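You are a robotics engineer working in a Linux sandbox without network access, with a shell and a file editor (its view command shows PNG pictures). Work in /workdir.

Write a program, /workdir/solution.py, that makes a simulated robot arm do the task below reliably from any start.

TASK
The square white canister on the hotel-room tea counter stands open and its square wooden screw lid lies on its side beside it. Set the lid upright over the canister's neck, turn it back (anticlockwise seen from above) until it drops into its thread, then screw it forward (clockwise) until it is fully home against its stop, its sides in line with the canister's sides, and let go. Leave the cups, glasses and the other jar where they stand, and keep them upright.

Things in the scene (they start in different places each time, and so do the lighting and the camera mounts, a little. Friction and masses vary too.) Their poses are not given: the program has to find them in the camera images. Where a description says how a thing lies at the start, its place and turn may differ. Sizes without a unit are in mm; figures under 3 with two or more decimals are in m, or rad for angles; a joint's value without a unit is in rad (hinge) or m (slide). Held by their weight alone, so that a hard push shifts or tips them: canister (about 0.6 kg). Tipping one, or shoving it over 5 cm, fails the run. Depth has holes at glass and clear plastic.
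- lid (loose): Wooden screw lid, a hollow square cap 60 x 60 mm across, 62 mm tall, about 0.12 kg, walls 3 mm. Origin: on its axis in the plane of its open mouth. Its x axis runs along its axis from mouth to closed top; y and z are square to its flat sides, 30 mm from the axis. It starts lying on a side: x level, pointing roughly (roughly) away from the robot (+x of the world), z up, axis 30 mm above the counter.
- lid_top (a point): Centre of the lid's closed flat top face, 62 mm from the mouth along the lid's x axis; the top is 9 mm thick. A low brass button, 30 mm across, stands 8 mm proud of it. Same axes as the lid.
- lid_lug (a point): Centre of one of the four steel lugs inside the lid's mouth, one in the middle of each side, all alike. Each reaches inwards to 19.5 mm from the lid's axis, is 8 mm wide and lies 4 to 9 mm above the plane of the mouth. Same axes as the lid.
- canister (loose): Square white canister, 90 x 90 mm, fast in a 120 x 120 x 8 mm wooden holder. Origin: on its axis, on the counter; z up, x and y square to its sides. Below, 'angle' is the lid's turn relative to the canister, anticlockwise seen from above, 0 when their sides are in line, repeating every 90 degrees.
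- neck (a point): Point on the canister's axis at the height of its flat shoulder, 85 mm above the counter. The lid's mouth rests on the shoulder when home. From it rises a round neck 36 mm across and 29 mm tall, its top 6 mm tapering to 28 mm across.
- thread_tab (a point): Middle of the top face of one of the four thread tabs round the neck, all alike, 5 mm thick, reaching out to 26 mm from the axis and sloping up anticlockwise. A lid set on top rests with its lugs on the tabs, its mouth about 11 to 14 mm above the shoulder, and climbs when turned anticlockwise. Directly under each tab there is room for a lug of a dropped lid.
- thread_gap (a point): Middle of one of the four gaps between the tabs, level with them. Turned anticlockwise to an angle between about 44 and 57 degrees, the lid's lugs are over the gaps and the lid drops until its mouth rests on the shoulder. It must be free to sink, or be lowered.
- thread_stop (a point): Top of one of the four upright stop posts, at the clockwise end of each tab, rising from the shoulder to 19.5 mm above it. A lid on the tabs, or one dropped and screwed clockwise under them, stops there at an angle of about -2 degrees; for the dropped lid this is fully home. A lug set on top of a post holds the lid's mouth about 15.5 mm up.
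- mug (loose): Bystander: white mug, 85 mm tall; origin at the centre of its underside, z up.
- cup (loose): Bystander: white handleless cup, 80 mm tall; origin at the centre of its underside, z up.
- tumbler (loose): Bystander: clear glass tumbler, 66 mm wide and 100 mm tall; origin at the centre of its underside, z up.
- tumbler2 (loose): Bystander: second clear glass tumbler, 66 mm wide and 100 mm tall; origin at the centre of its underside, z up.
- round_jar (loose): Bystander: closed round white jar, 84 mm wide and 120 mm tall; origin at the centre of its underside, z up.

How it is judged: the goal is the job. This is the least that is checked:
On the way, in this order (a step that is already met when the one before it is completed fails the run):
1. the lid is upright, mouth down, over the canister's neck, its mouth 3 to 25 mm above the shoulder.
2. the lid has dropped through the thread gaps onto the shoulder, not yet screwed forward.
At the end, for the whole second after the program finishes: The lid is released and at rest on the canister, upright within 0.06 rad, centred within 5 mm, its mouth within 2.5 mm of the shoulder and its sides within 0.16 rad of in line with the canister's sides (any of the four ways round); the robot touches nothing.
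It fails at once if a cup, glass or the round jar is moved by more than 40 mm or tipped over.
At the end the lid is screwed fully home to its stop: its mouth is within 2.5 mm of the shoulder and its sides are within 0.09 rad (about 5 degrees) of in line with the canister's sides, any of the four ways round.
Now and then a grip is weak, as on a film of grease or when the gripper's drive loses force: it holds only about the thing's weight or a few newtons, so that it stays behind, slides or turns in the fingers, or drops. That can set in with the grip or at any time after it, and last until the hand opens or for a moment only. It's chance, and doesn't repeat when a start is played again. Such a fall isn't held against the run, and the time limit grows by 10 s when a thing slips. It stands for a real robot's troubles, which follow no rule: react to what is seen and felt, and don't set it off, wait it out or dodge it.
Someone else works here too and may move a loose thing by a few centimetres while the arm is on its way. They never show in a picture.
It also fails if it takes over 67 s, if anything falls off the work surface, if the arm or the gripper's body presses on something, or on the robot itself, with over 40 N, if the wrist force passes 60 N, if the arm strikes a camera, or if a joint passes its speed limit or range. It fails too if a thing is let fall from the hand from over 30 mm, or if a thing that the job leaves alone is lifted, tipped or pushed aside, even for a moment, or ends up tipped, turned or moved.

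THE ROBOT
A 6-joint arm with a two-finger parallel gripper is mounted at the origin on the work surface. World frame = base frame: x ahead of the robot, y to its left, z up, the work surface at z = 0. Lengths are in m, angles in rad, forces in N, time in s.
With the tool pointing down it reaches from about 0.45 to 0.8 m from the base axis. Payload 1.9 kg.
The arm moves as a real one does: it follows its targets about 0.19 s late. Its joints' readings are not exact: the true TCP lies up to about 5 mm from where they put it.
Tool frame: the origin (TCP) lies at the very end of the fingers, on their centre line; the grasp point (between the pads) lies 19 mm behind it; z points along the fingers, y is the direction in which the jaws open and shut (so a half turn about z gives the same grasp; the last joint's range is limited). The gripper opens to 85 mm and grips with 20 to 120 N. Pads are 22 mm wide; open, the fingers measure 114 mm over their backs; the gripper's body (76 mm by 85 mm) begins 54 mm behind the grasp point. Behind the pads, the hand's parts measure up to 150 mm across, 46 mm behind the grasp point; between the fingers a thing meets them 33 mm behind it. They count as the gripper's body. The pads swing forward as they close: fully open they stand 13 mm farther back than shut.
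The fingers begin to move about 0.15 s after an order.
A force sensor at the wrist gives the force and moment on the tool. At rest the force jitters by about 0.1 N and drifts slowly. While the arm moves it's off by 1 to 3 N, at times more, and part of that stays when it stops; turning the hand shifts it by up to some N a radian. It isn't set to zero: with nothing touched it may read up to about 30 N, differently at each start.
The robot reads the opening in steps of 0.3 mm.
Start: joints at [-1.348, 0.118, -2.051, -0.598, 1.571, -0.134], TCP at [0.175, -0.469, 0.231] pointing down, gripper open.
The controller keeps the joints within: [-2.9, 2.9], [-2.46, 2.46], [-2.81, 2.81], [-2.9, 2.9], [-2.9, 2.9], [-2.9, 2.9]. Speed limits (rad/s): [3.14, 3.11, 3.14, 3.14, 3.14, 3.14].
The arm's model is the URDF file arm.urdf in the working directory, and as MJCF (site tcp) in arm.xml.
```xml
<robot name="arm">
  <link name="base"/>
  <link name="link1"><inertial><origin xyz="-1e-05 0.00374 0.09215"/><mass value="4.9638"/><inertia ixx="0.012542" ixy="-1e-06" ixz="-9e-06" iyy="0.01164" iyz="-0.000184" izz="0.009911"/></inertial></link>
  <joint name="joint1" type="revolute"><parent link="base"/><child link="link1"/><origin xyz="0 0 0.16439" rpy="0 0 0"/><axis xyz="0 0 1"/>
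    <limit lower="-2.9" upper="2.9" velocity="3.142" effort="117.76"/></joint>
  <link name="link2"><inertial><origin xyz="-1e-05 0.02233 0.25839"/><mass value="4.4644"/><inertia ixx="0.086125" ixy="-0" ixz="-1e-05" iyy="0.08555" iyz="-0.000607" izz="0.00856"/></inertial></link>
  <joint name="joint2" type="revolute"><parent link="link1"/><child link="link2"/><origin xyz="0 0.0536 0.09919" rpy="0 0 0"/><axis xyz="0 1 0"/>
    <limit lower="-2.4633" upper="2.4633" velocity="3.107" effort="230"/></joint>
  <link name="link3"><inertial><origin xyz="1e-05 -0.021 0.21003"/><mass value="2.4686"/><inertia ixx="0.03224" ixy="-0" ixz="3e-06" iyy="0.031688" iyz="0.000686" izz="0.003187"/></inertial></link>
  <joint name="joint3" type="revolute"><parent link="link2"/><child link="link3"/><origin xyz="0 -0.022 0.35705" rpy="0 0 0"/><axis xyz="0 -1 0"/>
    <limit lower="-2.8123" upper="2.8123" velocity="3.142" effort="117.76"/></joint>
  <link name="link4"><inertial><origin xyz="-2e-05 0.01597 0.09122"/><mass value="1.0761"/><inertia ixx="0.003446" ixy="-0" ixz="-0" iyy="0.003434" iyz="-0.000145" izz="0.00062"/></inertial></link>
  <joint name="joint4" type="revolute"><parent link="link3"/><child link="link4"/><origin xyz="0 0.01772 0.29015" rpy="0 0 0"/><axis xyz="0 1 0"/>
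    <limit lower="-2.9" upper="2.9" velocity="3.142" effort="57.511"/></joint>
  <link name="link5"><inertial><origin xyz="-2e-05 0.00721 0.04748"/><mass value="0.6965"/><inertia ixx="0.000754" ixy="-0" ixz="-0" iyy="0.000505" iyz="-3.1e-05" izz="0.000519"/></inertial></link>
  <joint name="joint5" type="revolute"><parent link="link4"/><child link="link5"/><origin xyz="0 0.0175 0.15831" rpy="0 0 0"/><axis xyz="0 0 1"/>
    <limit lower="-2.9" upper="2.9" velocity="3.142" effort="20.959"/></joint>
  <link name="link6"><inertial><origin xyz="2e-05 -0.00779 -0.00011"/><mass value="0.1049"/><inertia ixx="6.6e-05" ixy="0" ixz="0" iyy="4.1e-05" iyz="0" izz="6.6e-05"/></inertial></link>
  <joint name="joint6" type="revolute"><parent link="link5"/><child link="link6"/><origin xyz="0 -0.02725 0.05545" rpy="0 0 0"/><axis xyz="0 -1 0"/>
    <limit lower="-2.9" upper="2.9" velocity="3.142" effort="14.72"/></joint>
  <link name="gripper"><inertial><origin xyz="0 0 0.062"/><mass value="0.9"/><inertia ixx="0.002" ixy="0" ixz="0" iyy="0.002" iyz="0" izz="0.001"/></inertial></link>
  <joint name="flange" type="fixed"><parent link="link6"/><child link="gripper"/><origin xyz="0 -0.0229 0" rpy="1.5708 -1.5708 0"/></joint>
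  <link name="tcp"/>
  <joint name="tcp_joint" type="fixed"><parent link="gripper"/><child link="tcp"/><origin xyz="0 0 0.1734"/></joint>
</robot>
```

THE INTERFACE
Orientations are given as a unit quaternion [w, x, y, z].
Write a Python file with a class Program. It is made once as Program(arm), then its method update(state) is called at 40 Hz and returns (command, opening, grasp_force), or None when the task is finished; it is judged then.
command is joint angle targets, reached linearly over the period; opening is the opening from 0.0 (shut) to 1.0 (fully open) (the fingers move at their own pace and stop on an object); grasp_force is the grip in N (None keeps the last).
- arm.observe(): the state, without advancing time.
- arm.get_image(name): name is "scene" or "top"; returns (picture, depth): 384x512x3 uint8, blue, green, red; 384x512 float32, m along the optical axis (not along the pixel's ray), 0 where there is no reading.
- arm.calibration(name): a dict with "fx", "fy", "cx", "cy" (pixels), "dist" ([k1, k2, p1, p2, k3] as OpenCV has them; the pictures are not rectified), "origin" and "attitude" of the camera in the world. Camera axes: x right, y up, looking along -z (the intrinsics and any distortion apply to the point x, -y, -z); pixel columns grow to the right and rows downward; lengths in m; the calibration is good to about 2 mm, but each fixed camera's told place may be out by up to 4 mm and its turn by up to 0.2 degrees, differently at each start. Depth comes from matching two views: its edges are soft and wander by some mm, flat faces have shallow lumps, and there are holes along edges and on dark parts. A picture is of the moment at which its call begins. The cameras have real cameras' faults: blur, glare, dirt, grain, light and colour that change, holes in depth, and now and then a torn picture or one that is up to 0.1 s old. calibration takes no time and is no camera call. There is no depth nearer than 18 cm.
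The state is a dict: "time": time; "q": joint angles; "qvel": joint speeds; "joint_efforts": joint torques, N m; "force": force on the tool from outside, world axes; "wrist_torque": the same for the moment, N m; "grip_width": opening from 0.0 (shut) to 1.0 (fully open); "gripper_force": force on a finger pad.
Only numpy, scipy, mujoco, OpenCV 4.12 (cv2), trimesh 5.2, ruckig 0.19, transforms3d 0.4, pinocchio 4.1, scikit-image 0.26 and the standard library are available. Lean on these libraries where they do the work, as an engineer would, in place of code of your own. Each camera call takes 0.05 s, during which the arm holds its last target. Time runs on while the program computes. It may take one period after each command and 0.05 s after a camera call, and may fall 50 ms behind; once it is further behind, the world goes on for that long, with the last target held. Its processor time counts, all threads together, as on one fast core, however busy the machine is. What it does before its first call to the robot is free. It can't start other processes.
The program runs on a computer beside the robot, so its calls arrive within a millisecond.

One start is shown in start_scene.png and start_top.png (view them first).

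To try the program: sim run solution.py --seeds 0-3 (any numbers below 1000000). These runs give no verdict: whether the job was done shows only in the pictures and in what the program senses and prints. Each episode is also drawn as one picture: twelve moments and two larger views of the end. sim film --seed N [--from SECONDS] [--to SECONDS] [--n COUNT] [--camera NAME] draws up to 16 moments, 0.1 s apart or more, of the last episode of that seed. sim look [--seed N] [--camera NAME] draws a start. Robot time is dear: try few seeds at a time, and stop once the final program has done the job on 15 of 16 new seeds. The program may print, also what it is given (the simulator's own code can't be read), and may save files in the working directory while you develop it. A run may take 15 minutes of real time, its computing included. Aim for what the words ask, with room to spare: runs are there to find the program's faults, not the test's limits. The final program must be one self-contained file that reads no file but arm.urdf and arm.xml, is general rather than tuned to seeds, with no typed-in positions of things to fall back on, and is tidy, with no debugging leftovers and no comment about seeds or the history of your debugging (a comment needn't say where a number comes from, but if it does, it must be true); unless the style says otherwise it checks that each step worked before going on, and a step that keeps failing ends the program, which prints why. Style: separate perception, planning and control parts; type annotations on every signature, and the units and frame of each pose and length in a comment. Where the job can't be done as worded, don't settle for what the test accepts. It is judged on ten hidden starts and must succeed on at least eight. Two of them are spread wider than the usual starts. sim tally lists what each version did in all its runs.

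View /workdir/start_scene.png

View /workdir/start_top.png

```bash
cd /workdir; ls -la; cat arm.xml; sim --help; sim run --help; sim film --help; sim look --help; nproc
```

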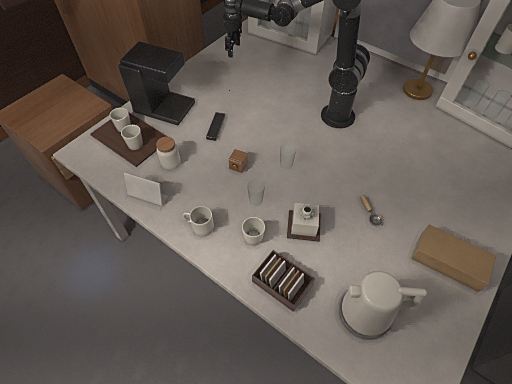

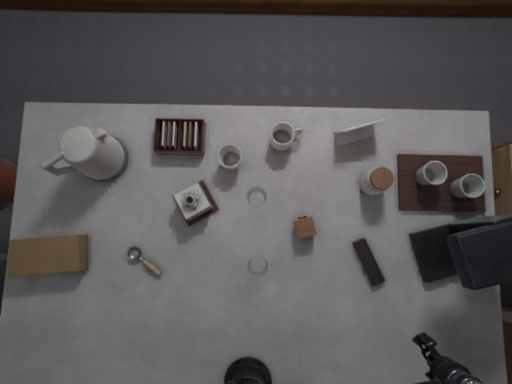

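```text
total 472
drwxr-xr-x  3 agent agent   4096 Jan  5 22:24 .
drwxr-xr-x 23 root  root    4096 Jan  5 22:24 ..
-rw-r--r--  1 agent agent   3038 Jan  1  1970 arm.urdf
-rw-r--r--  1 agent agent   2075 Jan  1  1970 arm.xml
drwxr-xr-x  2 agent agent   4096 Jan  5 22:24 pics
-rw-r--r--  1 agent agent 275159 Jan  1  1970 start_scene.png
-rw-r--r--  1 agent agent 182298 Jan  1  1970 start_top.png
<mujoco model="arm">
  <compiler angle="radian" eulerseq="XYZ"/>
  <worldbody>
    <body name="link1" pos="0 0 0.16439" euler="0 0 0">
      <joint name="joint1" axis="0 0 1" range="-2.9 2.9" armature="2.7"/>
      <inertial pos="-1e-05 0.00374 0.09215" mass="4.9638" fullinertia="0.012542 0.01164 0.009911 -1e-06 -9e-06 -0.000184"/>
      <body name="link2" pos="0 0.0536 0.09919" euler="0 0 0">
        <joint name="joint2" axis="0 1 0" range="-2.4633 2.4633" armature="7.08"/>
        <inertial pos="-1e-05 0.02233 0.25839" mass="4.4644" fullinertia="0.086125 0.08555 0.00856 -0 -1e-05 -0.000607"/>
        <body name="link3" pos="0 -0.022 0.35705" euler="0 0 0">
          <joint name="joint3" axis="0 -1 0" range="-2.8123 2.8123" armature="2.45"/>
          <inertial pos="1e-05 -0.021 0.21003" mass="2.4686" fullinertia="0.03224 0.031688 0.003187 -0 3e-06 0.000686"/>
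          <body name="link4" pos="0 0.01772 0.29015" euler="0 0 0">
            <joint name="joint4" axis="0 1 0" range="-2.9 2.9" armature="0.511"/>
            <inertial pos="-2e-05 0.01597 0.09122" mass="1.0761" fullinertia="0.003446 0.003434 0.00062 -0 -0 -0.000145"/>
            <body name="link5" pos="0 0.0175 0.15831" euler="0 0 0">
              <joint name="joint5" axis="0 0 1" range="-2.9 2.9" armature="0.273"/>
              <inertial pos="-2e-05 0.00721 0.04748" mass="0.6965" fullinertia="0.000754 0.000505 0.000519 -0 -0 -3.1e-05"/>
              <body name="link6" pos="0 -0.02725 0.05545" euler="0 0 0">
                <joint name="joint6" axis="0 -1 0" range="-2.9 2.9" armature="0.228"/>
                <inertial pos="2e-05 -0.00779 -0.00011" mass="0.1049" fullinertia="6.6e-05 4.1e-05 6.6e-05 0 0 0"/>
                <body name="gripper" pos="0 -0.0229 0" euler="1.5708 -1.5708 0">
                  <inertial pos="0 0 0.062" mass="0.9" diaginertia="0.002 0.002 0.001"/>
                  <site name="tcp" pos="0 0 0.1734"/>
                </body>
              </body>
            </body>
          </body>
        </body>
      </body>
    </body>
  </worldbody>
</mujoco>usage: sim [-h] {run,look,film,tally} ...

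positional arguments:
  {run,look,film,tally}

options:
  -h, --help            show this help message and exit
usage: sim run [-h] [--seeds SEEDS] [--film] program

positional arguments:
  program

options:
  -h, --help     show this help message and exit
  --seeds SEEDS
  --film
usage: sim film [-h] [--seed SEED] [--from START] [--to STOP] [--n N]
                [--camera CAMERA]

options:
  -h, --help       show this help message and exit
  --seed SEED
  --from START
  --to STOP
  --n N
  --camera CAMERA
usage: sim look [-h] [--seed SEED] [--camera CAMERA]

options:
  -h, --help       show this help message and exit
  --seed SEED
  --camera CAMERA
4
```

```bash
cd /workdir; mkdir -p data; cat > probe.py <<'E'
import numpy as np, pickle, time, os
class Program:
    def __init__(s, arm): s.arm=arm
    def update(s, st):
        d={'st':st}
        for n in ('scene','top'):
            d[n]=dict(cal=s.arm.calibration(n), im=[s.arm.get_image(n) for _ in range(5)])
        k='%.5f'%abs(d['top']['cal']['origin'][0]+d['top']['cal']['origin'][1])
        print(k, st, d['scene']['cal'], d['top']['cal'])
        pickle.dump(d,open('data/p_%s.pkl'%k,'wb'))
        return None
E
time sim run probe.py --seeds 0-7; ls data pics
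```

```text
seed 0: ran (1.8 s)
  peaks (forces smoothed over 0.04 s; joint_speed as a share of its limit): {'wrist_N': 0.02, 'joint_speed': 0.0}
  printed:
    0.47441 {'time': 0.0, 'q': array([-1.34800177,  0.11820532, -2.05138576, -0.59756028,  1.5708002 ,
           -0.13400423]), 'qvel': array([ 6.52581054e-04, -2.98707259e-04, -6.79605404e-04,  6.78309481e-04,
           -5.76906190e-04,  5.76799562e-05]), 'joint_efforts': array([ 3.02640808e-02, -2.52429873e+01,  1.51111070e+01, -4.42191250e+00,
           -7.79836746e-03,  1.47641869e-02]), 'force': array([ 2.97581141,  5.76271892, -9.65531023]), 'wrist_torque': array([ 0.18812877, -0.00999273,  0.05268548]), 'gripper_force': 0.0, 'grip_width': 0.9982201405152225} {'fx': 370.864, 'fy': 370.864, 'cx': 255.5, 'cy': 191.5, 'dist': array([-0.,  0.,  0.,  0.,  0.]), 'origin': array([1.22910429, 0.48725505, 1.21680683]), 'attitude': array([0.41195478, 0.13276382, 0.26985669, 0.86014208])} {'fx': 351.616, 'fy': 351.616, 'cx': 255.5, 'cy': 191.5, 'dist': array([-0.05,  0.06,  0.  ,  0.  ,  0.  ]), 'origin': array([ 0.49346627, -0.0190576 ,  1.22160272]), 'attitude': array([-0.70400286, -0.03769115,  0.03943211,  0.70809919])}
seed 1: ran (1.8 s)
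  peaks (forces smoothed over 0.04 s; joint_speed as a share of its limit): {'wrist_N': 0.02, 'joint_speed': 0.0}
  printed:
    0.46799 {'time': 0.0, 'q': array([-1.34799991,  0.11820702, -2.05138835, -0.59756213,  1.57080072,
           -0.13399931]), 'qvel': array([ 3.12140270e-05,  1.39313160e-04, -5.47078529e-04,  1.01488029e-03,
            1.15216429e-03,  8.41702450e-04]), 'joint_efforts': array([  0.03822742, -25.29114156,  15.12928208,  -4.41645898,
             0.03278103,   0.03427219]), 'force': array([ 0.87010194, -5.46296041, -2.48892109]), 'wrist_torque': array([0.01918017, 0.00217164, 0.01136091]), 'gripper_force': 0.0, 'grip_width': 0.9982201405152225} {'fx': 370.864, 'fy': 370.864, 'cx': 255.5, 'cy': 191.5, 'dist': array([-0.,  0.,  0.,  0.,  0.]), 'origin': array([1.23144095, 0.46300062, 1.18190624]), 'attitude': array([0.42592354, 0.13710107, 0.26957076, 0.85271568])} {'fx': 351.616, 'fy': 351.616, 'cx': 255.5, 'cy': 191.5, 'dist': array([-0.05,  0.06,  0.  ,  0.  ,  0.  ]), 'origin': array([ 0.47754493, -0.0095587 ,  1.24490245]), 'attitude': array([-0.69861406, -0.04126689,  0.04165774,  0.71309191])}
seed 2: ran (1.8 s)
  peaks (forces smoothed over 0.04 s; joint_speed as a share of its limit): {'wrist_N': 0.02, 'joint_speed': 0.0}
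  printed:
    0.49493 {'time': 0.0, 'q': array([-1.34799741,  0.11820708, -2.05138716, -0.59756045,  1.5707987 ,
           -0.13399782]), 'qvel': array([-8.08380547e-05, -4.21694833e-04,  7.91624214e-04,  1.37647516e-03,
            7.16776591e-04, -6.03026841e-04]), 'joint_efforts': array([ 3.03960018e-02, -2.53235114e+01,  1.51096719e+01, -4.42264457e+00,
           -4.46625475e-03, -2.63769416e-02]), 'force': array([-0.22210742, -2.10705734, -8.27772752]), 'wrist_torque': array([ 0.04899812, -0.12352252,  0.03105114]), 'gripper_force': 0.0, 'grip_width': 0.9982201405152225} {'fx': 370.864, 'fy': 370.864, 'cx': 255.5, 'cy': 191.5, 'dist': array([-0.,  0.,  0.,  0.,  0.]), 'origin': array([1.24845487, 0.49318753, 1.20363786]), 'attitude': array([0.41895711, 0.12831035, 0.27903727, 0.85448791])} {'fx': 351.616, 'fy': 351.616, 'cx': 255.5, 'cy': 191.5, 'dist': array([-0.05,  0.06,  0.  ,  0.  ,  0.  ]), 'origin': array([0.48705842, 0.00787228, 1.24954703]), 'attitude': array([ 0.71084598,  0.0302925 , -0.0488444 , -0.70099543])}
seed 3: ran (1.8 s)
  peaks (forces smoothed over 0.04 s; joint_speed as a share of its limit): {'wrist_N': 0.02, 'joint_speed': 0.0}
  printed:
    0.49312 {'time': 0.0, 'q': array([-1.34799921,  0.11820675, -2.05138901, -0.59756066,  1.57080322,
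           -0.13400029]), 'qvel': array([-2.28815214e-04,  4.29868278e-04,  3.18558419e-04,  1.55534036e-03,
           -5.18924070e-06, -3.92016263e-04]), 'joint_efforts': array([-3.39239950e-04, -2.53778959e+01,  1.51013989e+01, -4.38144590e+00,
            1.28625481e-02, -5.19088214e-03]), 'force': array([ 2.71066889, -0.0258882 ,  0.22386564]), 'wrist_torque': array([-0.00712383, -0.03425129,  0.02573897]), 'gripper_force': 0.0, 'grip_width': 0.9982201405152225} {'fx': 370.864, 'fy': 370.864, 'cx': 255.5, 'cy': 191.5, 'dist': array([-0.,  0.,  0.,  0.,  0.]), 'origin': array([1.24762657, 0.47590809, 1.20568913]), 'attitude': array([0.4190792 , 0.13099522, 0.27348997, 0.85581313])} {'fx': 351.616, 'fy': 351.616, 'cx': 255.5, 'cy': 191.5, 'dist': array([-0.05,  0.06,  0.  ,  0.  ,  0.  ]), 'origin': array([ 0.50137235, -0.00825101,  1.24865726]), 'attitude': array([ 0.71452195,  0.03316778, -0.02589949, -0.69834626])}
seed 4: ran (1.8 s)
  peaks (forces smoothed over 0.04 s; joint_speed as a share of its limit): {'wrist_N': 0.02, 'joint_speed': 0.0}
  printed:
    0.45809 {'time': 0.0, 'q': array([-1.34799947,  0.1182071 , -2.05138768, -0.59755918,  1.57080111,
           -0.13400042]), 'qvel': array([ 1.05049814e-04,  1.93692655e-04, -3.53559760e-05,  6.51193809e-04,
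           -2.42405203e-04,  2.71419816e-04]), 'joint_efforts': array([ 2.39917875e-02, -2.53520038e+01,  1.51012344e+01, -4.40808195e+00,
           -3.73073606e-02, -2.00199130e-02]), 'force': array([-6.72924582, -0.54918538, -2.04333343]), 'wrist_torque': array([-0.02938614,  0.18301623,  0.05777802]), 'gripper_force': 0.0, 'grip_width': 0.9982201405152225} {'fx': 370.864, 'fy': 370.864, 'cx': 255.5, 'cy': 191.5, 'dist': array([-0.,  0.,  0.,  0.,  0.]), 'origin': array([1.24450908, 0.50150544, 1.20405469]), 'attitude': array([0.42651985, 0.13737505, 0.27946262, 0.8491817 ])} {'fx': 351.616, 'fy': 351.616, 'cx': 255.5, 'cy': 191.5, 'dist': array([-0.05,  0.06,  0.  ,  0.  ,  0.  ]), 'origin': array([ 0.47968292, -0.02159565,  1.2468467 ]), 'attitude': array([ 0.71052714,  0.04939566, -0.03724069, -0.70094535])}
seed 5: ran (1.8 s)
  peaks (forces smoothed over 0.04 s; joint_speed as a share of its limit): {'wrist_N': 0.02, 'joint_speed': 0.0}
  printed:
    0.49061 {'time': 0.0, 'q': array([-1.34799907,  0.11820513, -2.05138816, -0.5975635 ,  1.57080146,
           -0.13400275]), 'qvel': array([ 4.47416547e-04,  9.29224262e-04, -2.17842651e-04,  2.50292081e-04,
            4.49251855e-04,  4.35521214e-05]), 'joint_efforts': array([ 2.76241402e-02, -2.54193079e+01,  1.50644529e+01, -4.39115638e+00,
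           -4.71634051e-02,  1.71717530e-02]), 'force': array([ 1.33667275, -6.78464964, -1.32010748]), 'wrist_torque': array([-0.4676896 , -0.05405895, -0.20227096]), 'gripper_force': 0.0, 'grip_width': 0.9982201405152225} {'fx': 370.864, 'fy': 370.864, 'cx': 255.5, 'cy': 191.5, 'dist': array([-0.,  0.,  0.,  0.,  0.]), 'origin': array([1.2345898, 0.4730676, 1.2050209]), 'attitude': array([0.40137133, 0.13324841, 0.27105469, 0.86468218])} {'fx': 351.616, 'fy': 351.616, 'cx': 255.5, 'cy': 191.5, 'dist': array([-0.05,  0.06,  0.  ,  0.  ,  0.  ]), 'origin': array([0.48827607, 0.0023385 , 1.2349459 ]), 'attitude': array([-0.70121814, -0.03023871,  0.04276268,  0.71102046])}
seed 6: ran (1.8 s)
  peaks (forces smoothed over 0.04 s; joint_speed as a share of its limit): {'wrist_N': 0.02, 'joint_speed': 0.0}
  printed:
    0.49192 {'time': 0.0, 'q': array([-1.34800193,  0.11820482, -2.05138823, -0.59756146,  1.57079809,
           -0.13399814]), 'qvel': array([-0.0002825 ,  0.00075562,  0.00028642,  0.00058025, -0.00011555,
            0.00033846]), 'joint_efforts': array([ 1.25727866e-02, -2.53558797e+01,  1.51072422e+01, -4.37366864e+00,
            3.06782253e-02,  1.64959798e-02]), 'force': array([-3.02597224,  7.65502561,  0.85571581]), 'wrist_torque': array([ 0.23516467,  0.11291497, -0.22286351]), 'gripper_force': 0.0, 'grip_width': 0.9982201405152225} {'fx': 370.864, 'fy': 370.864, 'cx': 255.5, 'cy': 191.5, 'dist': array([-0.,  0.,  0.,  0.,  0.]), 'origin': array([1.23057658, 0.47804195, 1.21010123]), 'attitude': array([0.42104918, 0.1325645 , 0.26754455, 0.8564836 ])} {'fx': 351.616, 'fy': 351.616, 'cx': 255.5, 'cy': 191.5, 'dist': array([-0.05,  0.06,  0.  ,  0.  ,  0.  ]), 'origin': array([ 0.51603471, -0.02411224,  1.23585439]), 'attitude': array([ 0.7097695 ,  0.03274903, -0.03214338, -0.70293781])}
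seed 7: ran (1.8 s)
  peaks (forces smoothed over 0.04 s; joint_speed as a share of its limit): {'wrist_N': 0.02, 'joint_speed': 0.0}
  printed:
    0.45979 {'time': 0.0, 'q': array([-1.34800125,  0.11820716, -2.05138863, -0.59756421,  1.57080113,
           -0.13400215]), 'qvel': array([-1.55055219e-04,  1.48595179e-05,  2.67700269e-04,  1.13319860e-03,
            9.17386262e-04, -4.61715408e-04]), 'joint_efforts': array([ 2.30382557e-02, -2.53144770e+01,  1.50774777e+01, -4.33864759e+00,
           -3.26042518e-02, -5.09938308e-02]), 'force': array([ 1.6061107 , -5.37880857,  0.60074269]), 'wrist_torque': array([-0.12181765, -0.04597944, -0.05743023]), 'gripper_force': 0.0, 'grip_width': 0.9982201405152225} {'fx': 370.864, 'fy': 370.864, 'cx': 255.5, 'cy': 191.5, 'dist': array([-0.,  0.,  0.,  0.,  0.]), 'origin': array([1.22196621, 0.47015244, 1.18018464]), 'attitude': array([0.42247603, 0.1279145 , 0.27633244, 0.85369331])} {'fx': 351.616, 'fy': 351.616, 'cx': 255.5, 'cy': 191.5, 'dist': array([-0.05,  0.06,  0.  ,  0.  ,  0.  ]), 'origin': array([ 0.47714303, -0.01735686,  1.22714374]), 'attitude': array([ 0.7152845 ,  0.04813245, -0.03719822, -0.69618076])}
8 run
data:
p_0.45809.pkl
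p_0.45979.pkl
p_0.46799.pkl
p_0.47441.pkl
p_0.49061.pkl
p_0.49192.pkl
p_0.49312.pkl
p_0.49493.pkl

pics:

real	0m11.826s
user	0m0.025s
sys	0m0.007s
```

```bash
cd /workdir; i=0; for k in 0.47441 0.46799 0.49493 0.49312 0.45809 0.49061 0.49192 0.45979; do mv data/p_$k.pkl data/s$i.pkl; i=$((i+1)); done
cat > v1.py <<'E'
import pickle,numpy as np,cv2
T=[];S=[]
for i in range(8):
    d=pickle.load(open(f'data/s{i}.pkl','rb'))
    T.append(cv2.resize(d['top']['im'][0][0][90:330,100:420],None,fx=1.5,fy=1.5,interpolation=cv2.INTER_CUBIC))
    S.append(cv2.resize(d['scene']['im'][0][0][80:320,100:420],None,fx=1.5,fy=1.5,interpolation=cv2.INTER_CUBIC))
cv2.imwrite('pics/a.png',np.vstack([np.hstack(T[:4]),np.hstack(S[:4]),np.hstack(T[4:]),np.hstack(S[4:])]))
from scipy.spatial.transform import Rotation as R
def cloud(c,dep):
    K=np.array([[c['fx'],0,c['cx']],[0,c['fy'],c['cy']],[0,0,1]])
    uv=np.stack(np.meshgrid(np.arange(512.),np.arange(384.)),-1).reshape(-1,1,2)
    n=cv2.undistortPoints(uv,K,c['dist']).reshape(384,512,2)
    r=np.dstack([n[...,0],-n[...,1],-np.ones((384,512))])@R.from_quat(c['attitude'],scalar_first=True).as_matrix().T
    return c['origin']+r*dep[...,None]
d=pickle.load(open('data/s0.pkl','rb'))
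rows=[]
for n,sl in (('top',np.s_[110:290,150:400]),('scene',np.s_[100:280,130:380])):
    im,dep=d[n]['im'][0]
    P=cloud(d[n]['cal'],dep)
    h=cv2.applyColorMap(np.clip((P[...,2]+.02)/.15*255,0,255).astype('u1'),cv2.COLORMAP_TURBO);h[dep==0]=0
    im=np.mean([x[0] for x in d[n]['im']],0).astype('u1')
    rows.append(np.hstack([cv2.resize(im[sl],None,fx=4,fy=4,interpolation=cv2.INTER_CUBIC),cv2.resize(h[sl],None,fx=4,fy=4,interpolation=0)]))
    D=np.array([x[1] for x in d[n]['im']]); m=(D>0).all(0)&(abs(P[...,2])<.015)
    print(n,'temporal',np.median(D.std(0)[m]),'spatial',P[...,2][m].std(),P[...,2][m].mean())
cv2.imwrite('pics/b.png',np.vstack(rows))
E
python3 v1.py
```

View /workdir/pics/a.png

View /workdir/pics/b.png

```text
top temporal 0.002422267 spatial 0.0038711026144034443 0.00169981336103744
scene temporal 0.003228332 spatial 0.004812117072848617 0.0009357825245784718
```

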